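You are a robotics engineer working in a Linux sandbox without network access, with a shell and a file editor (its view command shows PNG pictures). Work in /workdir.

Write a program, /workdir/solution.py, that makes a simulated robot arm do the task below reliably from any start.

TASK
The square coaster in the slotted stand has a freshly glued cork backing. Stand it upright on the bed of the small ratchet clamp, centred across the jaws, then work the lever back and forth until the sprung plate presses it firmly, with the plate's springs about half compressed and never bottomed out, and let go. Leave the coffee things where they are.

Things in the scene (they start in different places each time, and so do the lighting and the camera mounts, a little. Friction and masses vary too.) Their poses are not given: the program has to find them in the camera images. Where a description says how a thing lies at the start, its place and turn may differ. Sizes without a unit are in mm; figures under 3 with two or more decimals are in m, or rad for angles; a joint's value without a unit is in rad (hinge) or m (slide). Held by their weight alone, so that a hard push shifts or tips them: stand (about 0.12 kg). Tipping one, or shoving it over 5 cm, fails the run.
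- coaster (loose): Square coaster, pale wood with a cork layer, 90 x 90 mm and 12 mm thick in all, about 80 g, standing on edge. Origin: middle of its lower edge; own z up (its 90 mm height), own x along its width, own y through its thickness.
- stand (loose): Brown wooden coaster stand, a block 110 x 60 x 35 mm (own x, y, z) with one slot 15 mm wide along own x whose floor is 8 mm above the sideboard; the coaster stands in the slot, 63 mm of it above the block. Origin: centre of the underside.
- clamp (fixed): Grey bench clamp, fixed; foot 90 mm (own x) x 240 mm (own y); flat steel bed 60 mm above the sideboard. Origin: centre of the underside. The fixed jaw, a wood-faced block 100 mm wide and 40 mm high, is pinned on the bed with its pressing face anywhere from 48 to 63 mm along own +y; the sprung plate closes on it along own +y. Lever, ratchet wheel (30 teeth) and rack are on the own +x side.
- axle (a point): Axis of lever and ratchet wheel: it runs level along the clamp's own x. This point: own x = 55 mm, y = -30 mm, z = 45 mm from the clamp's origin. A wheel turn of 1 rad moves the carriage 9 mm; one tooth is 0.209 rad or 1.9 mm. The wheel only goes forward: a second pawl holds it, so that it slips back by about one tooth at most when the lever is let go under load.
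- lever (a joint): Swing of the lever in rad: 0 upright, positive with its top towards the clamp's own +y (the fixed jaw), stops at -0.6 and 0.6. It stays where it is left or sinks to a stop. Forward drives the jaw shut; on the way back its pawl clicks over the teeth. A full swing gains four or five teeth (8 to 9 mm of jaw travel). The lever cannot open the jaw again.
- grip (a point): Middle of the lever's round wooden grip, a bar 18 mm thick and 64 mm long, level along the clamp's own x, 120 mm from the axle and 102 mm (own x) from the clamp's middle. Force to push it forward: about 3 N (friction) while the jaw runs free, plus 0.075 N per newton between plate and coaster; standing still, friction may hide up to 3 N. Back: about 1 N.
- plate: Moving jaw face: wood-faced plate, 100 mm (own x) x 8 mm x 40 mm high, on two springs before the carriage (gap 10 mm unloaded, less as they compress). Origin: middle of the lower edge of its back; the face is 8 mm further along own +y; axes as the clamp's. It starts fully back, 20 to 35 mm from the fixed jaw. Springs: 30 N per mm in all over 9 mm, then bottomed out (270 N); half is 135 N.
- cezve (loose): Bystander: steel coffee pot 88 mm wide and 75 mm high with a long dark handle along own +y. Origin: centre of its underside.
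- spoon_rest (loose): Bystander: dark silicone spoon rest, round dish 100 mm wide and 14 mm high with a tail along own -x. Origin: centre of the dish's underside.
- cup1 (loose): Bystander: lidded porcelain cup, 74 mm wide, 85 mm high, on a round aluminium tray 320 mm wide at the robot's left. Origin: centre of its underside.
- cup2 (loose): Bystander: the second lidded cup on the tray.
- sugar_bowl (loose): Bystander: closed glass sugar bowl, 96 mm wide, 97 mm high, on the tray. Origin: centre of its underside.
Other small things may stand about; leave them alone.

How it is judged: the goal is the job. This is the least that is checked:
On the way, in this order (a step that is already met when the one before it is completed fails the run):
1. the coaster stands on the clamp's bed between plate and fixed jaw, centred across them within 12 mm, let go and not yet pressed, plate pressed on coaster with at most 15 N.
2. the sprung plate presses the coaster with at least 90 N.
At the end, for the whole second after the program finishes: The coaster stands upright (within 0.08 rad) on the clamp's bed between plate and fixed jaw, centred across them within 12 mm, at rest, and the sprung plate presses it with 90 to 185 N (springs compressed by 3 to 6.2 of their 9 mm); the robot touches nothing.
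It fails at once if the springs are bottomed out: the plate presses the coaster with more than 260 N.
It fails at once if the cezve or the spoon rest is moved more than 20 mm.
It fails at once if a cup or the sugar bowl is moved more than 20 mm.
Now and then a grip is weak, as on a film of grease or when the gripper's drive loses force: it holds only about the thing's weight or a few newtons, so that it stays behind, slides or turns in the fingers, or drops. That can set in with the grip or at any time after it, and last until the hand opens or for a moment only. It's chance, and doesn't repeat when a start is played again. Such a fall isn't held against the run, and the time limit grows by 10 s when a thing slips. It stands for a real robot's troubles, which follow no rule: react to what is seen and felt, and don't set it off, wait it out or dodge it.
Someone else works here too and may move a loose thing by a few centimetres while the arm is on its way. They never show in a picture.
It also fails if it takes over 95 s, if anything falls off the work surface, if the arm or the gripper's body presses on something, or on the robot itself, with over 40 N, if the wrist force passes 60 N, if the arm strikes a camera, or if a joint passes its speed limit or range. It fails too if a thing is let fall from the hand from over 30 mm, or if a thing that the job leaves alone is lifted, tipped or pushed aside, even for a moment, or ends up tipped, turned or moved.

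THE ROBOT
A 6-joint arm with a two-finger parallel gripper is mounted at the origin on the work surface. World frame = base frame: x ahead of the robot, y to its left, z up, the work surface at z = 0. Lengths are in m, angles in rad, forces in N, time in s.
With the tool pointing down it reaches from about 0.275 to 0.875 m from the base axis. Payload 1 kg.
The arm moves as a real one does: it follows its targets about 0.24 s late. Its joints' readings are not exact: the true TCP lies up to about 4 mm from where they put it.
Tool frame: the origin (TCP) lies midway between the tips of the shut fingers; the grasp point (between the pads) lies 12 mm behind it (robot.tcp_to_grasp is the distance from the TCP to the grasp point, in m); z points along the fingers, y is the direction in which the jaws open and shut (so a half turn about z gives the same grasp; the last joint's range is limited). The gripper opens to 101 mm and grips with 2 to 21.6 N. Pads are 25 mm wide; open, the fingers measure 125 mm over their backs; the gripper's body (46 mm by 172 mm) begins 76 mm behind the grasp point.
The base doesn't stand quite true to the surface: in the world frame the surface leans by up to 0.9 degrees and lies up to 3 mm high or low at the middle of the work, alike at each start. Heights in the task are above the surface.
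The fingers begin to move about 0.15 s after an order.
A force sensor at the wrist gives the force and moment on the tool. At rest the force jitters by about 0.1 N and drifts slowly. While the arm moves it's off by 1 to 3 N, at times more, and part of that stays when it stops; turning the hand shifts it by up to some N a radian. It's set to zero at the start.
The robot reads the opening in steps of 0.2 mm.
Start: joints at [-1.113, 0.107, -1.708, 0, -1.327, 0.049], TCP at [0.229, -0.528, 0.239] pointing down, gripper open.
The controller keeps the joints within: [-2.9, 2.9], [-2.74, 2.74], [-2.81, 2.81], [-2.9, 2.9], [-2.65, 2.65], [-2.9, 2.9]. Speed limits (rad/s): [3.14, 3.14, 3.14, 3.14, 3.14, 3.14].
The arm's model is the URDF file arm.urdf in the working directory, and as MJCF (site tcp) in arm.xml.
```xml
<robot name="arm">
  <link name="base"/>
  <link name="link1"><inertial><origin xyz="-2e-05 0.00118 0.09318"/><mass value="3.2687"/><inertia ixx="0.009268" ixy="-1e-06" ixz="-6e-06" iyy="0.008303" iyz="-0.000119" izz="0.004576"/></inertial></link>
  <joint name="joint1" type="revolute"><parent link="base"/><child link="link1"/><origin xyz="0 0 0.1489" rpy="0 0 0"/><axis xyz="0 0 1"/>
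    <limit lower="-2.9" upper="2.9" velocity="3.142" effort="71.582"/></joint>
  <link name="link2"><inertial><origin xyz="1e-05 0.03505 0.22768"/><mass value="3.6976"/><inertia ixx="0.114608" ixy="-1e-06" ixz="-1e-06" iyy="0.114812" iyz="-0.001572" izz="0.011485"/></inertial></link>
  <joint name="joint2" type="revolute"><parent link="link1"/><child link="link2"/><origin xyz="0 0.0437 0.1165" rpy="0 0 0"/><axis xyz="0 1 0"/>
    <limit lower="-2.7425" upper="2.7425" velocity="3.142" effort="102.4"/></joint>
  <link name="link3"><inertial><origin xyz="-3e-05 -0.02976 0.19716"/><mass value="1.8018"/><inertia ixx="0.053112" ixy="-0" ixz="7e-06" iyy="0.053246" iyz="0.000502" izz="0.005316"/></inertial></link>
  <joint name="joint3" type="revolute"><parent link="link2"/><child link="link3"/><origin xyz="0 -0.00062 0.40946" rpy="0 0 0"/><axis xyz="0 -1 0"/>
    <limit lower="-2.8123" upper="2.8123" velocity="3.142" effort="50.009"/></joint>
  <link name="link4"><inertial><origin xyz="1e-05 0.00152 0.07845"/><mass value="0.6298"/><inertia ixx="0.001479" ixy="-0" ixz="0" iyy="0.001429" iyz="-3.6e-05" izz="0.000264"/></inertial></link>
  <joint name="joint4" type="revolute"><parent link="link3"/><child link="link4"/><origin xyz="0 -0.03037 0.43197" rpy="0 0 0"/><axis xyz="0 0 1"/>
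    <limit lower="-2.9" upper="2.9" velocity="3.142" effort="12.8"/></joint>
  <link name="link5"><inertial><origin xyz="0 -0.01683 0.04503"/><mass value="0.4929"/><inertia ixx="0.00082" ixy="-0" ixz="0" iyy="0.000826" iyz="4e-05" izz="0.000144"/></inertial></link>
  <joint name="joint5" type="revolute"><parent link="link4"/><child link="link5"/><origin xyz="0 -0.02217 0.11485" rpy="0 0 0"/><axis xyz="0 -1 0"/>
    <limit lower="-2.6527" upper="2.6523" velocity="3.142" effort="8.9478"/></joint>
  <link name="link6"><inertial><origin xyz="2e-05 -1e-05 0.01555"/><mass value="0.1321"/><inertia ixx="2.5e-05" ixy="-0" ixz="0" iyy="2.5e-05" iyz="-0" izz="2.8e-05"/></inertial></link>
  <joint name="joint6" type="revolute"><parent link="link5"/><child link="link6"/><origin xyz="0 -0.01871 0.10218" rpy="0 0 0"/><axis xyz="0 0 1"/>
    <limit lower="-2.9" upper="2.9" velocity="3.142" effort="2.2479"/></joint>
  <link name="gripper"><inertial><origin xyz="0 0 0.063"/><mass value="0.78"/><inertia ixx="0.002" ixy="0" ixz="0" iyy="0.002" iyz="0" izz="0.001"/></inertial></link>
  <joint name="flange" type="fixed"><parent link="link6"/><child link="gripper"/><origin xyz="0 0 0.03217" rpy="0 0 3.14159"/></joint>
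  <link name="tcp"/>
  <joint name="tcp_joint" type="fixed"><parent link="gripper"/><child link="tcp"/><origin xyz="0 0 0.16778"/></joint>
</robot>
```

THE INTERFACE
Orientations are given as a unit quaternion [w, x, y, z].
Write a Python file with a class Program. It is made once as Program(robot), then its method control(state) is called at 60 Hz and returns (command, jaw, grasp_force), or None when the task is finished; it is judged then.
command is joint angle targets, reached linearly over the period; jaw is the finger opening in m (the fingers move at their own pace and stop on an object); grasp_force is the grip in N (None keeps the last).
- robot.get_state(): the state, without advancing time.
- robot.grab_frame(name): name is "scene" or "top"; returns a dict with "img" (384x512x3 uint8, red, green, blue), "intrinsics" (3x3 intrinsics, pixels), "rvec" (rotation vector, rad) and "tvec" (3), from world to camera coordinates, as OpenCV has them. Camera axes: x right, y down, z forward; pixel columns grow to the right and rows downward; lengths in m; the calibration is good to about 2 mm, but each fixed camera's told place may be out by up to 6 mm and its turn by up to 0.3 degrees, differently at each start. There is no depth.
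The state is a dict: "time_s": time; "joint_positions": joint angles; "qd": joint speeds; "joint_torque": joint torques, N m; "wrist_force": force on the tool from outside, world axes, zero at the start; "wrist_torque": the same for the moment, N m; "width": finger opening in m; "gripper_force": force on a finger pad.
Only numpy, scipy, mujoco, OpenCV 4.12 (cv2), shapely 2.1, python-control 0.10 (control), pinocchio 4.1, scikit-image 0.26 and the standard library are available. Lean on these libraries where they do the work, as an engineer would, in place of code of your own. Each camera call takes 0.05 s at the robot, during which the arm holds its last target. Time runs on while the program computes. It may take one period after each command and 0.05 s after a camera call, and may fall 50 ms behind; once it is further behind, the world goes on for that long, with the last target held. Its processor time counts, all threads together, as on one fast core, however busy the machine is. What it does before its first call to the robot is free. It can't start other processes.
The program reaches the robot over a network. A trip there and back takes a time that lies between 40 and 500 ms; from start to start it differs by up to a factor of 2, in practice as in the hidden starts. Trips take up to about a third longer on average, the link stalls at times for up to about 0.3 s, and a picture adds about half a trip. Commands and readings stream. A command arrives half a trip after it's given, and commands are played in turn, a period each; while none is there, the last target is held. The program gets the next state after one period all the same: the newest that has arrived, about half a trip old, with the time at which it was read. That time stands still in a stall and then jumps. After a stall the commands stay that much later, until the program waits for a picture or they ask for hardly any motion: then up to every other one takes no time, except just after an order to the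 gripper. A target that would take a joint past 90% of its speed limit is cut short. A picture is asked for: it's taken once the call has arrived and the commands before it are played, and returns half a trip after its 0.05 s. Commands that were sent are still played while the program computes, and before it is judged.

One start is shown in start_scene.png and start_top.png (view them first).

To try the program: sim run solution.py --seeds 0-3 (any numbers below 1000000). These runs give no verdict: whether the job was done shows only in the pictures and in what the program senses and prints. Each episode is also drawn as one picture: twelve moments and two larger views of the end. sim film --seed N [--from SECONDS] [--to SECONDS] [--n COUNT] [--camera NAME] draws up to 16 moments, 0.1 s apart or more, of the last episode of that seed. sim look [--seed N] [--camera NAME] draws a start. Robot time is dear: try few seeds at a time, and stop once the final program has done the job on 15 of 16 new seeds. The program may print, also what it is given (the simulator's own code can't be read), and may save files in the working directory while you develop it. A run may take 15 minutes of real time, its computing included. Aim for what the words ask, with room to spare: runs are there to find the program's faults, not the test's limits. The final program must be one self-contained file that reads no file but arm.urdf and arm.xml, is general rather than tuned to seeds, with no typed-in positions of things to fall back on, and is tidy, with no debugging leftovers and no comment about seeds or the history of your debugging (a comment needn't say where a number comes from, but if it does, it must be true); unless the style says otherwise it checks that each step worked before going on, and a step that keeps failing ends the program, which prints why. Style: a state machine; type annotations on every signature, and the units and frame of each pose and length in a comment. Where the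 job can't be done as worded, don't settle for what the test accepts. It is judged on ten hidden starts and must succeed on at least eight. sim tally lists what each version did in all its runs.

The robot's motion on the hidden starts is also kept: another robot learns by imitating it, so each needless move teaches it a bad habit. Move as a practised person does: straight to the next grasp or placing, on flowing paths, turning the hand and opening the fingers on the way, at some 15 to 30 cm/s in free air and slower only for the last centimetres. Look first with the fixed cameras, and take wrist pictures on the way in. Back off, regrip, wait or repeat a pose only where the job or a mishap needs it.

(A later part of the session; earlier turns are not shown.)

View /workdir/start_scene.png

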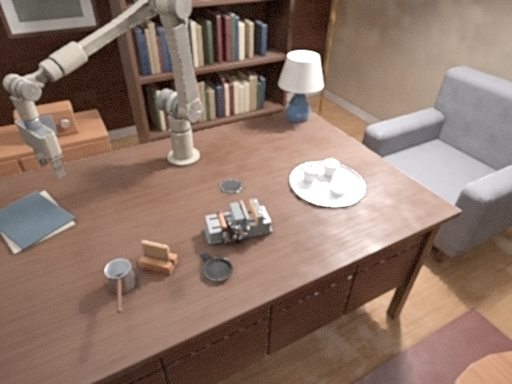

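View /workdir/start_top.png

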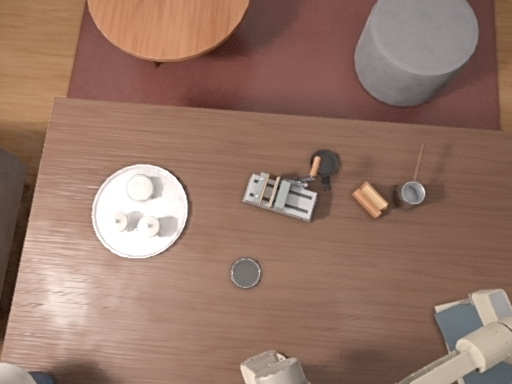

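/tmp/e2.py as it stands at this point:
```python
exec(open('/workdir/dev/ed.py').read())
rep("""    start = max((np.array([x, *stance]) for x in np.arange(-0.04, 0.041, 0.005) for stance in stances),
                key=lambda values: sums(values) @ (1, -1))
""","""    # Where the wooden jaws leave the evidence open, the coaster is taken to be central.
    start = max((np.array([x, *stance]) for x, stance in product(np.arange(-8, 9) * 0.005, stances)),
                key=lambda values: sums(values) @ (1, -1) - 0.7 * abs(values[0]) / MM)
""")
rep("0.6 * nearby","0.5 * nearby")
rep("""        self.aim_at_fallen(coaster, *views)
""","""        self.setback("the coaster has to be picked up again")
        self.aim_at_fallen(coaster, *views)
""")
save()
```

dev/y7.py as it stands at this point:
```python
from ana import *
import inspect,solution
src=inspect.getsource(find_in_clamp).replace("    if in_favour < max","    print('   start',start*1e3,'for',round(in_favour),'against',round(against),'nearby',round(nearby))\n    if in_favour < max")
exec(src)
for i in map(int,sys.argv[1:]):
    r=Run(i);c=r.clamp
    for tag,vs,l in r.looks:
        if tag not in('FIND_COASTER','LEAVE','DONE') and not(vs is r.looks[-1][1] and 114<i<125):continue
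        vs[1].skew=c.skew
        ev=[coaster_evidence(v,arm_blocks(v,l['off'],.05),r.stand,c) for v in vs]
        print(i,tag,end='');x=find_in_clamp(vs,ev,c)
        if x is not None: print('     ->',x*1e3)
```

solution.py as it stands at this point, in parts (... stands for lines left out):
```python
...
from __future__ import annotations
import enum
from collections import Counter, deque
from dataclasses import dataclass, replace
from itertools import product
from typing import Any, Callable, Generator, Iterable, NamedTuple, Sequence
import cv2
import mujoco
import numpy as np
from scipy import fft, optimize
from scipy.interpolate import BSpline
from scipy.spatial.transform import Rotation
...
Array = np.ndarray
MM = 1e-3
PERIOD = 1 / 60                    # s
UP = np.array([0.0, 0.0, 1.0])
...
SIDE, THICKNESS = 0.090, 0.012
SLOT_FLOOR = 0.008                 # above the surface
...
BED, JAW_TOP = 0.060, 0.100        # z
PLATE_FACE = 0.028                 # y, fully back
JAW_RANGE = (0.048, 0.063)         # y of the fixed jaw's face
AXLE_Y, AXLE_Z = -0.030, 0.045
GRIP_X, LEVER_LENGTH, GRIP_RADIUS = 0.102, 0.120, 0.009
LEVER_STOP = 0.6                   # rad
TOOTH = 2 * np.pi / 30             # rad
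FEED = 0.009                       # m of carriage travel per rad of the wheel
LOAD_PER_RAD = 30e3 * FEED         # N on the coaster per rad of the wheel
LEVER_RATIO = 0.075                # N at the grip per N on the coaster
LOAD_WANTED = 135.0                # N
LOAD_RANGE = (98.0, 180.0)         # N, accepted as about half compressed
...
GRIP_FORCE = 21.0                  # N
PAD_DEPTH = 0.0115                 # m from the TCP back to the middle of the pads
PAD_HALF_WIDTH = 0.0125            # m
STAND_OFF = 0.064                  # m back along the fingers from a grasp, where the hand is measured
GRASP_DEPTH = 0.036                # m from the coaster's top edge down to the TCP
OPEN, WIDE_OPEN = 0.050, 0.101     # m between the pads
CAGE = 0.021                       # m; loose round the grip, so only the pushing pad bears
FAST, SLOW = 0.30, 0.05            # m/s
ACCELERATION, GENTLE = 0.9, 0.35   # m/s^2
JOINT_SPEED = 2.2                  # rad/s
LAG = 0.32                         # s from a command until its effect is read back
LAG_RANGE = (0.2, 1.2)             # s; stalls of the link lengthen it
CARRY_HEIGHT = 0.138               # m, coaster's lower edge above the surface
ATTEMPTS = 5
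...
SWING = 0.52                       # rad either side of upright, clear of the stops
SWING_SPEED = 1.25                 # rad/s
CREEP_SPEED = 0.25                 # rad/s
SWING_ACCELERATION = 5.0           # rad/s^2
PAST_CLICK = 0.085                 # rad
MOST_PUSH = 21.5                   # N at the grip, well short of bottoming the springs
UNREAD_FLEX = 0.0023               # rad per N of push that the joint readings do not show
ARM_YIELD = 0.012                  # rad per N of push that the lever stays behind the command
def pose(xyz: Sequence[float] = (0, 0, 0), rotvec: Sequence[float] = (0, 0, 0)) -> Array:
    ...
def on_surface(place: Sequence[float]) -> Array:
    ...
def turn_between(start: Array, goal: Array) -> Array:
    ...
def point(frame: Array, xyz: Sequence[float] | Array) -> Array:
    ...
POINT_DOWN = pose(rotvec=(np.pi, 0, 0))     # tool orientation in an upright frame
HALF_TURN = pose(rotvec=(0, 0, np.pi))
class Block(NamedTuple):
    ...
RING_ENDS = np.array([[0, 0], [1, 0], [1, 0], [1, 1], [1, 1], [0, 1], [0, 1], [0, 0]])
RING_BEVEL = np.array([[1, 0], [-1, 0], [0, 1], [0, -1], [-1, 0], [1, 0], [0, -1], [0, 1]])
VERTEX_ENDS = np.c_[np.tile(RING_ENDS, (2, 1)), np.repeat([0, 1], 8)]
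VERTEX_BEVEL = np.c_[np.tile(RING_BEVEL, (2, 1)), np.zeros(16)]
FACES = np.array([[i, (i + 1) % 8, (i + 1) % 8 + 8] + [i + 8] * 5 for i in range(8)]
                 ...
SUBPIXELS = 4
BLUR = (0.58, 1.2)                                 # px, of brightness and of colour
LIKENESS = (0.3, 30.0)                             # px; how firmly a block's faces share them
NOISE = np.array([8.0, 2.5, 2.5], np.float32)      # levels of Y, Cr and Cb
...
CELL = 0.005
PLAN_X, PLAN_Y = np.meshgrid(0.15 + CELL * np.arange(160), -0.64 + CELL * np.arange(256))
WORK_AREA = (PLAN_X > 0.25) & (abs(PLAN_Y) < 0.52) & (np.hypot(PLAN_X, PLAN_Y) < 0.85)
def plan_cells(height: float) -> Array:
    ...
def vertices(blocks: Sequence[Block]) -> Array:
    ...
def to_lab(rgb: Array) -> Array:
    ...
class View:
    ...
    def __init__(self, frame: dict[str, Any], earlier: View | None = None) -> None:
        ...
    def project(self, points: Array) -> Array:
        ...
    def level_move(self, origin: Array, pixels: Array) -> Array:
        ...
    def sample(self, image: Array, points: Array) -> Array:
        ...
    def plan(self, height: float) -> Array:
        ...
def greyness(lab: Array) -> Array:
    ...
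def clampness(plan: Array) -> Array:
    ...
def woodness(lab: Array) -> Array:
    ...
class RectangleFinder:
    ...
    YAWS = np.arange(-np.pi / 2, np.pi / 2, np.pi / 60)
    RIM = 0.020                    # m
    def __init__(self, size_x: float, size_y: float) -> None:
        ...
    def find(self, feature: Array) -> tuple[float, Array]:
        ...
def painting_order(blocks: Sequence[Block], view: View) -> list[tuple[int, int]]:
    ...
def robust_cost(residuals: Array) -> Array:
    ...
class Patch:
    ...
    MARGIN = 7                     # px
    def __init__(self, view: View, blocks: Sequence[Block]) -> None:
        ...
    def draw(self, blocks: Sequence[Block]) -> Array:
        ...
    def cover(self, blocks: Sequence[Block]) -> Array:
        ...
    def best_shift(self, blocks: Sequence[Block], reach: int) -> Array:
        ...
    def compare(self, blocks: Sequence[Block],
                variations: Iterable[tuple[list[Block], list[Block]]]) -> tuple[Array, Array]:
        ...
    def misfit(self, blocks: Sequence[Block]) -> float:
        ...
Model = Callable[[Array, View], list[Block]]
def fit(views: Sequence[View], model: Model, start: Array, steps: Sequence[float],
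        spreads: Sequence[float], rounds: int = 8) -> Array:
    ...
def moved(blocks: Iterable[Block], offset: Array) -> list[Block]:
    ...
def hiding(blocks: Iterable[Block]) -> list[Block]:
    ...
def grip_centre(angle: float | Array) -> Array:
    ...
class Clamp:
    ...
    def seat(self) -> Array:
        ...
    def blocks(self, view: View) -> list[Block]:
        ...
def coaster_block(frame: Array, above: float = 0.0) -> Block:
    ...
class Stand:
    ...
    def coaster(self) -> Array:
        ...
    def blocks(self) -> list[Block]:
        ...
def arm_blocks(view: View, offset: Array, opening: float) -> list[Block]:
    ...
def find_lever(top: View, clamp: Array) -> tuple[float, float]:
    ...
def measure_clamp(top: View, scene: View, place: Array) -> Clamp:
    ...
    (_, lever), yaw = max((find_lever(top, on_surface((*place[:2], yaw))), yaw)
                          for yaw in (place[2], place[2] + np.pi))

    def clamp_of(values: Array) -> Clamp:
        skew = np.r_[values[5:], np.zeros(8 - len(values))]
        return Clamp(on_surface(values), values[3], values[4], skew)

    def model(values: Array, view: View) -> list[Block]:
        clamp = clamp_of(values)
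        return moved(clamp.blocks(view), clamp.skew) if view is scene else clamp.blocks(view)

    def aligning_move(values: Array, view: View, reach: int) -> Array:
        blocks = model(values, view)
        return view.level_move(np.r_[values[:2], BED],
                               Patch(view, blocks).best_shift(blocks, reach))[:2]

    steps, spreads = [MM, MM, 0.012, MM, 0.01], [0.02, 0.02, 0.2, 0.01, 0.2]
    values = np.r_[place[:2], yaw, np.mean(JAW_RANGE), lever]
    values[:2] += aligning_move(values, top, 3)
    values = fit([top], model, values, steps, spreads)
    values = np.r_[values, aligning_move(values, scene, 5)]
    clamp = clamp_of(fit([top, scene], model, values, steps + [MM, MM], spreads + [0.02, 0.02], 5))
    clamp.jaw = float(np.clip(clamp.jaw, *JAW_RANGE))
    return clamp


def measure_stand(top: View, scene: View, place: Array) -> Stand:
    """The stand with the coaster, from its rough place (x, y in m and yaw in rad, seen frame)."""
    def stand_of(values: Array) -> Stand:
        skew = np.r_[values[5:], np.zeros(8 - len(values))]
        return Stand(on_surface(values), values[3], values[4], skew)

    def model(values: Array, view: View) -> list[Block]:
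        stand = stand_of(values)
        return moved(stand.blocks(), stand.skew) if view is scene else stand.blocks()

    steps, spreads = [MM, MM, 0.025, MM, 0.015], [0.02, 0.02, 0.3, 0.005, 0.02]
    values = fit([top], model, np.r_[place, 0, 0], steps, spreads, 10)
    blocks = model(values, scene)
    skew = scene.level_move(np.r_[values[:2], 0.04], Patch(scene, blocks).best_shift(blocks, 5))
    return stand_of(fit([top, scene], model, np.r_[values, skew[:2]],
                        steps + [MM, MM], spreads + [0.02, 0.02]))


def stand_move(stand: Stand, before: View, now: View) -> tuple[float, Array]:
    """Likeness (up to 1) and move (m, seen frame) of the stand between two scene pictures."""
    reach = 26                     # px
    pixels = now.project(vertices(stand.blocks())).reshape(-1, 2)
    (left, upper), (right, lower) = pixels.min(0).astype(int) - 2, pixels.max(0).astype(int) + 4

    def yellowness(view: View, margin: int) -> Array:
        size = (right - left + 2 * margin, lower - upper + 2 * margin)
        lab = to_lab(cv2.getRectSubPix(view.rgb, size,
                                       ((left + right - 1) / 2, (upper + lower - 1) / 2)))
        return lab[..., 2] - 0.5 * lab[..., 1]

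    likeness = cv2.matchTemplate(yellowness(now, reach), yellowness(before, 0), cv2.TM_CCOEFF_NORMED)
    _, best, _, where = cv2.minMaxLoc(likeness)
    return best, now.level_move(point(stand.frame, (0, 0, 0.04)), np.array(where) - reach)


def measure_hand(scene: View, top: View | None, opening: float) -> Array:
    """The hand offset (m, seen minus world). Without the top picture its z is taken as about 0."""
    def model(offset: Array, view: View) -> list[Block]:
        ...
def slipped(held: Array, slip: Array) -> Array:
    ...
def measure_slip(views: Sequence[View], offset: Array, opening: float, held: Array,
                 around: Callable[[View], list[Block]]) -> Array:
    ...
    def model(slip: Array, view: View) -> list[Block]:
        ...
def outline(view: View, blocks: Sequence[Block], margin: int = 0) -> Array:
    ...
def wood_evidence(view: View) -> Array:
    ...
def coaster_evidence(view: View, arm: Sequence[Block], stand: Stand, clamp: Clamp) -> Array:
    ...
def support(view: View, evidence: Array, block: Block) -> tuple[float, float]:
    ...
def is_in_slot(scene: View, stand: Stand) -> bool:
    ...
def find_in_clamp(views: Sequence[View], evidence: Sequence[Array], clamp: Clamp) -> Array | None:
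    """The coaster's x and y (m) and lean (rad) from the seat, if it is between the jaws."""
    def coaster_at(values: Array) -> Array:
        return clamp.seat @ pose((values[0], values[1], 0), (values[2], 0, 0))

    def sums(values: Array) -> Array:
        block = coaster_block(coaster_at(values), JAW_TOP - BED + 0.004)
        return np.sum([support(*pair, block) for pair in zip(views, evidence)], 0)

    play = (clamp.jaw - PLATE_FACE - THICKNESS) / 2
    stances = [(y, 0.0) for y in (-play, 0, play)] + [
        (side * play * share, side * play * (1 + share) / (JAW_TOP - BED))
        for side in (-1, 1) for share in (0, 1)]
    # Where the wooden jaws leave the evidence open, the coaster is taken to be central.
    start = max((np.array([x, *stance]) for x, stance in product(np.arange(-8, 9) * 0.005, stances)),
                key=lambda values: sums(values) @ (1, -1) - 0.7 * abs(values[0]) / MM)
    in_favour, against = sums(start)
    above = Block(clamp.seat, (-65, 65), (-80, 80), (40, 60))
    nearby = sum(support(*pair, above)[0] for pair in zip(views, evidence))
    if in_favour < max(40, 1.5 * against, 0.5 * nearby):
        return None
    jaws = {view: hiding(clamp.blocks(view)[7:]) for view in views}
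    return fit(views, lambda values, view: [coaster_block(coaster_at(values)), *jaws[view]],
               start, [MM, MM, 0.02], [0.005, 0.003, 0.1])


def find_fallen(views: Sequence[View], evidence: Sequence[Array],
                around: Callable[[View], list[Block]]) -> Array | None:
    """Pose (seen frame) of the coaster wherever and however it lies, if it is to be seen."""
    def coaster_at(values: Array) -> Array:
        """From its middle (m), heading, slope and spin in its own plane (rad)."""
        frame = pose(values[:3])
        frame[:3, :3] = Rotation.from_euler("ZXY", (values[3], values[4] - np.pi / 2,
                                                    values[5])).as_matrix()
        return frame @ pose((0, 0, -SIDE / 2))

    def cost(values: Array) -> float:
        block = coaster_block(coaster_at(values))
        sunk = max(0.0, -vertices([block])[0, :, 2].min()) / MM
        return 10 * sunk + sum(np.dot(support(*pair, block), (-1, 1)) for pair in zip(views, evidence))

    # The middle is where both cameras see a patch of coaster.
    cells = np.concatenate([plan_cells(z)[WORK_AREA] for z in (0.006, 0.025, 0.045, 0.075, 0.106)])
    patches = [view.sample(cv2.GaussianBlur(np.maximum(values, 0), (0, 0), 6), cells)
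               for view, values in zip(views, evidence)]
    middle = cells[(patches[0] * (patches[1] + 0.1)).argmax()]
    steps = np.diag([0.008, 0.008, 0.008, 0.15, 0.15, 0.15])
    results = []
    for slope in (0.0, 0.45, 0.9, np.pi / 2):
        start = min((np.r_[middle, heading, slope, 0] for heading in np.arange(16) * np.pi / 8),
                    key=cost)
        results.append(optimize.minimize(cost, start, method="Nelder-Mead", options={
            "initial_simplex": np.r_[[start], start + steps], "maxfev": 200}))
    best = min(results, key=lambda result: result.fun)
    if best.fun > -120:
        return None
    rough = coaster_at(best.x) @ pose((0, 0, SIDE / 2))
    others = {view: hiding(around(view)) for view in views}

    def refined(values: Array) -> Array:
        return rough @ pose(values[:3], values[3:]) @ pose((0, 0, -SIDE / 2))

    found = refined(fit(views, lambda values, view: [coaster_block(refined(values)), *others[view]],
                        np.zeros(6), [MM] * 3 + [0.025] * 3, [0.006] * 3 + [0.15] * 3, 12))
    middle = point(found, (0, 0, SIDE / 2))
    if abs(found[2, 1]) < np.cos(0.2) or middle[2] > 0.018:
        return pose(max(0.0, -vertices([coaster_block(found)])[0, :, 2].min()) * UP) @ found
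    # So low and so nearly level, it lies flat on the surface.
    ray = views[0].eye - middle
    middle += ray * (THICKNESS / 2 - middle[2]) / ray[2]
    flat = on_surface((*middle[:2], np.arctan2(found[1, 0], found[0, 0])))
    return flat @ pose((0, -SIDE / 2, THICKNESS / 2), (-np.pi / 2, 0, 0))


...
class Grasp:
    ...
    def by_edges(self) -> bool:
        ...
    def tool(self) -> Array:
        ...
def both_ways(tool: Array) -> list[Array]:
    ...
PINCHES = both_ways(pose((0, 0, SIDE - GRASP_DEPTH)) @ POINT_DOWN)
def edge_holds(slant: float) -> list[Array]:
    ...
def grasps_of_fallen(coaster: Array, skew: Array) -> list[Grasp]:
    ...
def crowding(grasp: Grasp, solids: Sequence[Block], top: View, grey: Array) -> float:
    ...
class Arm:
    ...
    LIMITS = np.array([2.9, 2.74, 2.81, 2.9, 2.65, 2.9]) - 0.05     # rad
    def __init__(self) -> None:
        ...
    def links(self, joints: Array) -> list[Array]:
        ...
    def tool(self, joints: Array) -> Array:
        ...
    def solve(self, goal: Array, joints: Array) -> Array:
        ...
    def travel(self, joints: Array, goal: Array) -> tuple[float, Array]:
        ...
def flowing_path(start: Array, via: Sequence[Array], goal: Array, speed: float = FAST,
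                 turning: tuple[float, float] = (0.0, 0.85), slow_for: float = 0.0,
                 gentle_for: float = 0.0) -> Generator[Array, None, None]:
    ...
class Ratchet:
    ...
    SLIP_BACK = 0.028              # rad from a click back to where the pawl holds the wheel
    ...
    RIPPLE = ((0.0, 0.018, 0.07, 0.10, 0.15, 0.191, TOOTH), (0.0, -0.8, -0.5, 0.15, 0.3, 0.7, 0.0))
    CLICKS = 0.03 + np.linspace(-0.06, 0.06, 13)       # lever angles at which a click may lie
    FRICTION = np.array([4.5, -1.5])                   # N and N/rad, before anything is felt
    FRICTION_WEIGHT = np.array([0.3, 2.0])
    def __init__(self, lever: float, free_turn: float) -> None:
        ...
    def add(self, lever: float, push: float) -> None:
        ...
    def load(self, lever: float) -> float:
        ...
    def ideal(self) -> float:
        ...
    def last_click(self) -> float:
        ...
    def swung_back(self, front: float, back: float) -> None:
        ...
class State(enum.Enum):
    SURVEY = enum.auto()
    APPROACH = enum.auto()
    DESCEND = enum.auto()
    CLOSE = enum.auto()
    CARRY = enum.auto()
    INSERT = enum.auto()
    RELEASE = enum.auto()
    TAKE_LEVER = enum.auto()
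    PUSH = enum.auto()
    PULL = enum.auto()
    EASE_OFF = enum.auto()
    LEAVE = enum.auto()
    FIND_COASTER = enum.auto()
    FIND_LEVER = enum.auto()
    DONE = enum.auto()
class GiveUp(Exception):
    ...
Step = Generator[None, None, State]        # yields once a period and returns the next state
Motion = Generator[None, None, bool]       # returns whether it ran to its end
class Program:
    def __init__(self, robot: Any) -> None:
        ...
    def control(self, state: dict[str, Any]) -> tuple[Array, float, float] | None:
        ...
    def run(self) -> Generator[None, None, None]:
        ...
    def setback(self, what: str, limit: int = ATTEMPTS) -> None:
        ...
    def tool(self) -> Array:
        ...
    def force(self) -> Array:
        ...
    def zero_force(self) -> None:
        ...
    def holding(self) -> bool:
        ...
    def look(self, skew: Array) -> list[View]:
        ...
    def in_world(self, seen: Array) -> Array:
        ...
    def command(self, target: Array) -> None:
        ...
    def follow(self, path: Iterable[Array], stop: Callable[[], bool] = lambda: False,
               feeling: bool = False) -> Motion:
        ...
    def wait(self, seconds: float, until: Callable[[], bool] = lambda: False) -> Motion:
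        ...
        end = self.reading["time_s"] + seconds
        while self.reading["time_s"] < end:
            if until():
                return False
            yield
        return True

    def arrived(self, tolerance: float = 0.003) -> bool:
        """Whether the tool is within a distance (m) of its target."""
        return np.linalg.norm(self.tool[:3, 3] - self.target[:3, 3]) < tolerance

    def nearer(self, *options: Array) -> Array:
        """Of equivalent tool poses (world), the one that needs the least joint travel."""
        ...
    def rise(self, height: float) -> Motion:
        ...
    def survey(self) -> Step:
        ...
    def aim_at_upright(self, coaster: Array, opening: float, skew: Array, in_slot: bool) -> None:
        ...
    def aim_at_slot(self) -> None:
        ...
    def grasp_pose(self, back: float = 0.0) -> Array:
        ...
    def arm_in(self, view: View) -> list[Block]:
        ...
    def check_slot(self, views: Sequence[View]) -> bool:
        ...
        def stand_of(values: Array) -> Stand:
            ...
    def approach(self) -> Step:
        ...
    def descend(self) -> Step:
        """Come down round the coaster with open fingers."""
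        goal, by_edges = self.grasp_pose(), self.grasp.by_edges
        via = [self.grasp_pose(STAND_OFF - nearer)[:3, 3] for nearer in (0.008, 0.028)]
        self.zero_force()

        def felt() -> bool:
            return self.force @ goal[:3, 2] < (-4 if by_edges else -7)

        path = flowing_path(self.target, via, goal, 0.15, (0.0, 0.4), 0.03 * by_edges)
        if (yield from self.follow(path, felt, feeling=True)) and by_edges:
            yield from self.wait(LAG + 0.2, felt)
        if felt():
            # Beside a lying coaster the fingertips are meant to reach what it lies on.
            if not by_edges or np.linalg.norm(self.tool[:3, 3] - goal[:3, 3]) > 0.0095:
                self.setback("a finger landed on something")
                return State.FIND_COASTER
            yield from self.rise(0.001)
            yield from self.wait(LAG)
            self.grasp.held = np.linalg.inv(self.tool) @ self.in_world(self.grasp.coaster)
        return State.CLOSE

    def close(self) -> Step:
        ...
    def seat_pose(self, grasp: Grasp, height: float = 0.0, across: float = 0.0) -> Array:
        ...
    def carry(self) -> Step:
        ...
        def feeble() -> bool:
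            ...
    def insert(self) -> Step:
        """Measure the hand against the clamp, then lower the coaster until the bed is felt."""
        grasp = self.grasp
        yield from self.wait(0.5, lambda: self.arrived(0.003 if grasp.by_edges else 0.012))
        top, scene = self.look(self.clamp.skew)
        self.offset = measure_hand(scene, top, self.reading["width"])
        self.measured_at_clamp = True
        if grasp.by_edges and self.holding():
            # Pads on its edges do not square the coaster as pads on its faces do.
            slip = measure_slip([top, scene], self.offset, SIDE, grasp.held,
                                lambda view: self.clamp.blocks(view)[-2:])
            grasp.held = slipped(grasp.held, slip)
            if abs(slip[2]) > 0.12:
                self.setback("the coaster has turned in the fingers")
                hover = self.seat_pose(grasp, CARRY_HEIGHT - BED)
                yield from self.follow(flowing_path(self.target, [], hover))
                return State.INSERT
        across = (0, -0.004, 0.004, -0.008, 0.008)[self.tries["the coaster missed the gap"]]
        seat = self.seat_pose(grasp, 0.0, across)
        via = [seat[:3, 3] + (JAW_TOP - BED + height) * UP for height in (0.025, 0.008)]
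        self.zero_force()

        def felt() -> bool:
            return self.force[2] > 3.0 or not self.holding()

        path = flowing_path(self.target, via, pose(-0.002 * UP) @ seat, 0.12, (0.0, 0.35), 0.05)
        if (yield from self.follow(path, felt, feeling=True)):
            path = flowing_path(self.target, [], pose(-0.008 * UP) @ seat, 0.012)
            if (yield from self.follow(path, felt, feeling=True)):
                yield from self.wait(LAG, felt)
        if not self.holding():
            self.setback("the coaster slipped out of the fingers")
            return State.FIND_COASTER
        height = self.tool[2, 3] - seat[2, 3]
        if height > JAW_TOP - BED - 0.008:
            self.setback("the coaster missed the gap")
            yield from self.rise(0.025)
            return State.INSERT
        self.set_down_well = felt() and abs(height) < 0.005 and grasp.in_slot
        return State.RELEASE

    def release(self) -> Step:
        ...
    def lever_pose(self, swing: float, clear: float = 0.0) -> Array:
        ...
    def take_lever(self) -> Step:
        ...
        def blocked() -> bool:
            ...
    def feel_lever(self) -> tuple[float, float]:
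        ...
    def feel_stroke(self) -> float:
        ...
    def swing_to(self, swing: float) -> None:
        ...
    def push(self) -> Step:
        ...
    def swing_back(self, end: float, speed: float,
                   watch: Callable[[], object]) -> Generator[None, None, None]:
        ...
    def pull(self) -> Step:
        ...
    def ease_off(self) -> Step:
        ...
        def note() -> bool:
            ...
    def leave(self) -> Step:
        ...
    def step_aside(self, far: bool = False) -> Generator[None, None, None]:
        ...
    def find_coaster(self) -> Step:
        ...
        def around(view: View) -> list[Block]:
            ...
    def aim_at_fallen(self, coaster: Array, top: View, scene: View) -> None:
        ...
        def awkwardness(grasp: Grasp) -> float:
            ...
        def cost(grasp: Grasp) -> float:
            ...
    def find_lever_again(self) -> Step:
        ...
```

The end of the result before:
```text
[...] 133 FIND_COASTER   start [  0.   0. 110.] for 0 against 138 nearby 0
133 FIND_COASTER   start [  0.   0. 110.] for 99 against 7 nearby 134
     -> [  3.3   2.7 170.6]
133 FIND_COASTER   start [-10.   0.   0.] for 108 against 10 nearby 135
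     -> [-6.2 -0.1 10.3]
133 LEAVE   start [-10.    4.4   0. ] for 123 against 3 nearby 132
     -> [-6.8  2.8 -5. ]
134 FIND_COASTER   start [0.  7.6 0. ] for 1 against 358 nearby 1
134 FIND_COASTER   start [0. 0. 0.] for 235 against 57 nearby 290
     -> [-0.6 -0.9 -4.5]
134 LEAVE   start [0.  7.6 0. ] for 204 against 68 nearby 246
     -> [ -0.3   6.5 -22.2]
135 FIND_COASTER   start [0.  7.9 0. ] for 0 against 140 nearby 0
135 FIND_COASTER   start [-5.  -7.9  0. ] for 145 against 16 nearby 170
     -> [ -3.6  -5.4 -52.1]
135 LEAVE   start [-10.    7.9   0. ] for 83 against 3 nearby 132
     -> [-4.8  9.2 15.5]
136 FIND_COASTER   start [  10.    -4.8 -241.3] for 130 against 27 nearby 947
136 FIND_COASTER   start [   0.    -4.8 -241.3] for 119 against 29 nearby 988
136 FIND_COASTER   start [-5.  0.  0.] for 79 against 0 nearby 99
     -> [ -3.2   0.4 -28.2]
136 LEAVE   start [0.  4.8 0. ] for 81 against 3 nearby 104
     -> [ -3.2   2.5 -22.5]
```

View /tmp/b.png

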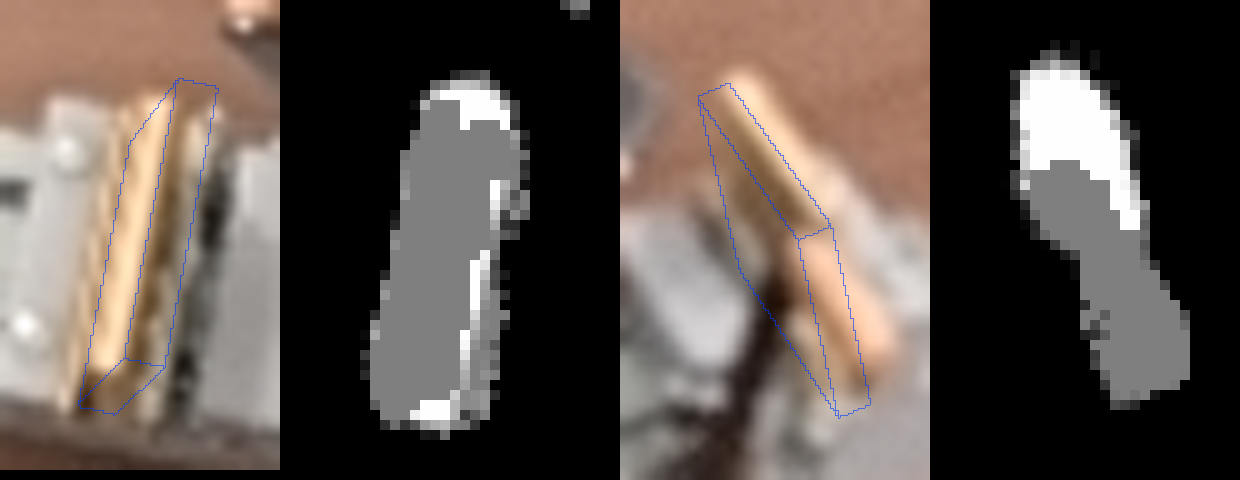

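```bash
cd /workdir && cat > /tmp/e3.py <<'E'
exec(open('/workdir/dev/ed.py').read())
between("    play = (clamp.jaw - PLATE_FACE - THICKNESS) / 2\n","def find_fallen",'''    def model(values: Array, view: View) -> list[Block]:
        return [coaster_block(coaster_at(values)), *jaws[view]]

    def score(values: Array) -> float:
        """Where the wooden jaws leave the evidence open, a central place is the likelier."""
        return sums(values) @ (1, -1) - 0.7 * abs(values[0]) / MM

    def misfit(values: Array) -> float:
        return sum(Patch(view, model(values, view)).misfit(model(values, view)) for view in views)

    jaws = {view: hiding(clamp.blocks(view)[7:]) for view in views}
    play = (clamp.jaw - PLATE_FACE - THICKNESS) / 2
    upright = [(y, 0.0) for y in (-play, 0, play)]
    leaning = [(side * play * share, side * play * (1 + share) / (JAW_TOP - BED))
               for side in (-1, 1) for share in (0, 1)]
    starts = [max((np.array([x, *stance]) for x in np.arange(-8, 9) * 0.005 for stance in stances),
                  key=score) for stances in (upright, leaning)]
    in_favour, against = sums(max(starts, key=score))
    above = Block(clamp.seat, (-65, 65), (-80, 80), (40, 60))
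    nearby = sum(support(*pair, above)[0] for pair in zip(views, evidence))
    if in_favour < max(40, 1.5 * against, 0.5 * nearby):
        return None
    return min((fit(views, model, start, [MM, MM, 0.02], [0.005, 0.003, 0.1]) for start in starts
                if score(start) > 0.7 * (in_favour - against) - 30), key=misfit)


''')
rep('''        path = flowing_path(self.target, via, goal, 0.15, (0.0, 0.4), 0.03 * by_edges)
        if (yield from self.follow(path, felt, feeling=True)) and by_edges:
            yield from self.wait(LAG + 0.2, felt)
''','''        if by_edges:
            path = flowing_path(self.target, via, self.grasp_pose(0.007), 0.15, (0.0, 0.4), 0.025)
            yield from self.feel_way(path, goal, felt)
        else:
            path = flowing_path(self.target, via, goal, 0.15, (0.0, 0.4))
            yield from self.follow(path, felt, feeling=True)
''')
rep('''        if (yield from self.follow(path, felt, feeling=True)):
            path = flowing_path(self.target, [], pose(-0.008 * UP) @ seat, 0.012)
            if (yield from self.follow(path, felt, feeling=True)):
                yield from self.wait(LAG, felt)
''','''        yield from self.feel_way(path, pose(-0.008 * UP) @ seat, felt)
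''')
rep('''    def arrived(self''','''    def feel_way(self, path: Iterable[Array], end: Array,
                 felt: Callable[[], bool]) -> Generator[None, None, None]:
        """Follow tool poses (world) and creep on to one more, until something is felt."""
        if (yield from self.follow(path, felt, feeling=True)):
            creep = flowing_path(self.target, [], end, CREEP)
            if (yield from self.follow(creep, felt, feeling=True)):
                yield from self.wait(LAG, felt)

    def arrived(self''')
rep("FAST, SLOW = 0.30, 0.05            # m/s","FAST, SLOW, CREEP = 0.30, 0.05, 0.012      # m/s")
save()
E
python /tmp/e3.py; cd dev; sed -i "s/print('   start',start\*1e3,/print('   start',np.array(starts).ravel()*1e3,[(x*1e3,round(misfit(x),2)) for x in (fit(views, model, start, [MM, MM, 0.02], [0.005, 0.003, 0.1]) for start in starts)] if in_favour>40 else '',/" y7.py; python y7.py 126 $(seq 129 136) | grep -v "for [01] "
```

```text
126 FIND_COASTER   start [  20.     5.5    0.    25.    -5.5 -275.8] [(array([ 19.4,   1.5, -97.7]), 1.81), (array([  23.1,  -14.3, -570.6]), 1.42)] for 332 against 44 nearby 860
126 FIND_COASTER   start [  0.   -5.5   0.    0.    0.  137.9] [(array([-0.2, -1.8,  2.6]), 0.48), (array([-0.4,  2.2, 48. ]), 0.49)] for 96 against 6 nearby 109
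     -> [-0.2 -1.8  2.6]
129 LEAVE   start [   0.    11.1    0.    -5.    -0.  -278.3] [(array([ -1.3,   9.4, -26.5]), 1.39), (array([ -1.3,   8.2, -40.7]), 1.43)] for 167 against 25 nearby 186
     -> [ -1.3   9.4 -26.5]
130 LEAVE   start [   0.    11.4    0.    -5.    -0.  -284.2] [(array([  1.7,   7.5, -54.6]), 1.43), (array([  1.5,   6.5, -65.2]), 1.46)] for 136 against 9 nearby 210
     -> [  1.7   7.5 -54.6]
131 LEAVE   start [   0.     9.8    0.    -5.    -0.  -245.1] [(array([ -1.8,   9.5, -10.7]), 1.18), (array([ -2. ,   7.8, -30.3]), 1.33)] for 85 against 8 nearby 162
     -> [ -1.8   9.5 -10.7]
132 LEAVE   start [   0.     4.7    0.   -10.    -0.  -118.2] [(array([ -0.1,   2.8, -31.9]), 1.12), (array([ -0.5,   0.1, -67.1]), 1.11)] for 138 against 20 nearby 161
     -> [ -0.5   0.1 -67.1]
133 FIND_COASTER   start [  0.   -4.4   0.    0.    0.  110. ] [(array([ -2.3,  -6.8, -55.1]), 0.75), (array([  3.3,   2.7, 170.6]), 1.28)] for 99 against 7 nearby 134
     -> [ -2.3  -6.8 -55.1]
133 FIND_COASTER   start [-10.   0.   0.  -5.   0. 110.] [(array([-6.2, -0.1, 10.3]), 0.64), (array([ -2.1,   4.1, 188.3]), 1.19)] for 108 against 10 nearby 135
     -> [-6.2 -0.1 10.3]
133 LEAVE   start [ -10.     4.4    0.   -10.    -0.  -110. ] [(array([-6.8,  2.8, -5. ]), 0.95), (array([ -6.9,   1.9, -17.6]), 0.94)] for 123 against 3 nearby 132
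     -> [ -6.9   1.9 -17.6]
134 FIND_COASTER   start [  0.    0.    0.    0.    0.  189.2] [(array([-0.6, -0.9, -4.5]), 0.59), (array([  4.5,   4.5, 189.1]), 1.12)] for 235 against 57 nearby 290
     -> [-0.6 -0.9 -4.5]
134 LEAVE   start [   0.     7.6    0.     0.    -0.  -189.2] [(array([ -0.3,   6.5, -22.2]), 1.08), (array([ -0.4,   4.2, -47.5]), 1.05)] for 204 against 68 nearby 246
     -> [ -0.3   6.5 -22.2]
135 FIND_COASTER   start [ -5.   -7.9   0.    0.    0.  198.2] [(array([ -3.6,  -5.4, -52.1]), 0.88), (array([  1.7,   7.6, 228.1]), 1.08)] for 145 against 16 nearby 170
     -> [ -3.6  -5.4 -52.1]
135 LEAVE   start [ -10.     7.9    0.   -15.    -0.  -198.2] [(array([-4.8,  9.2, 15.5]), 1.2), (array([ -6.9,   6.5, -14.9]), 1.17)] for 83 against 3 nearby 132
     -> [-4.8  9.2 15.5]
136 FIND_COASTER   start [   5.     4.8    0.    10.    -4.8 -241.3] [(array([  0.3,  -1.2, -68.4]), 2.35), (array([   7. ,  -22.1, -561.9]), 1.41)] for 130 against 27 nearby 947
136 FIND_COASTER   start [   0.     4.8    0.     0.    -4.8 -241.3] [(array([  -2. ,   -1.6, -107.2]), 2.3), (array([   1. ,  -21. , -563.7]), 1.29)] for 119 against 29 nearby 988
136 FIND_COASTER   start [  -5.     0.     0.   -10.    -0.  -120.7] [(array([ -3.2,   0.4, -28.2]), 0.61), (array([ -3.2,   0.4, -28.4]), 0.62)] for 79 against 0 nearby 99
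     -> [ -3.2   0.4 -28.2]
136 LEAVE   start [   0.     4.8    0.   -10.    -0.  -120.7] [(array([ -3.2,   2.5, -22.5]), 1.03), (array([ -3.4,   2.3, -25.2]), 1.02)] for 81 against 3 nearby 104
     -> [ -3.4   2.3 -25.2]
```

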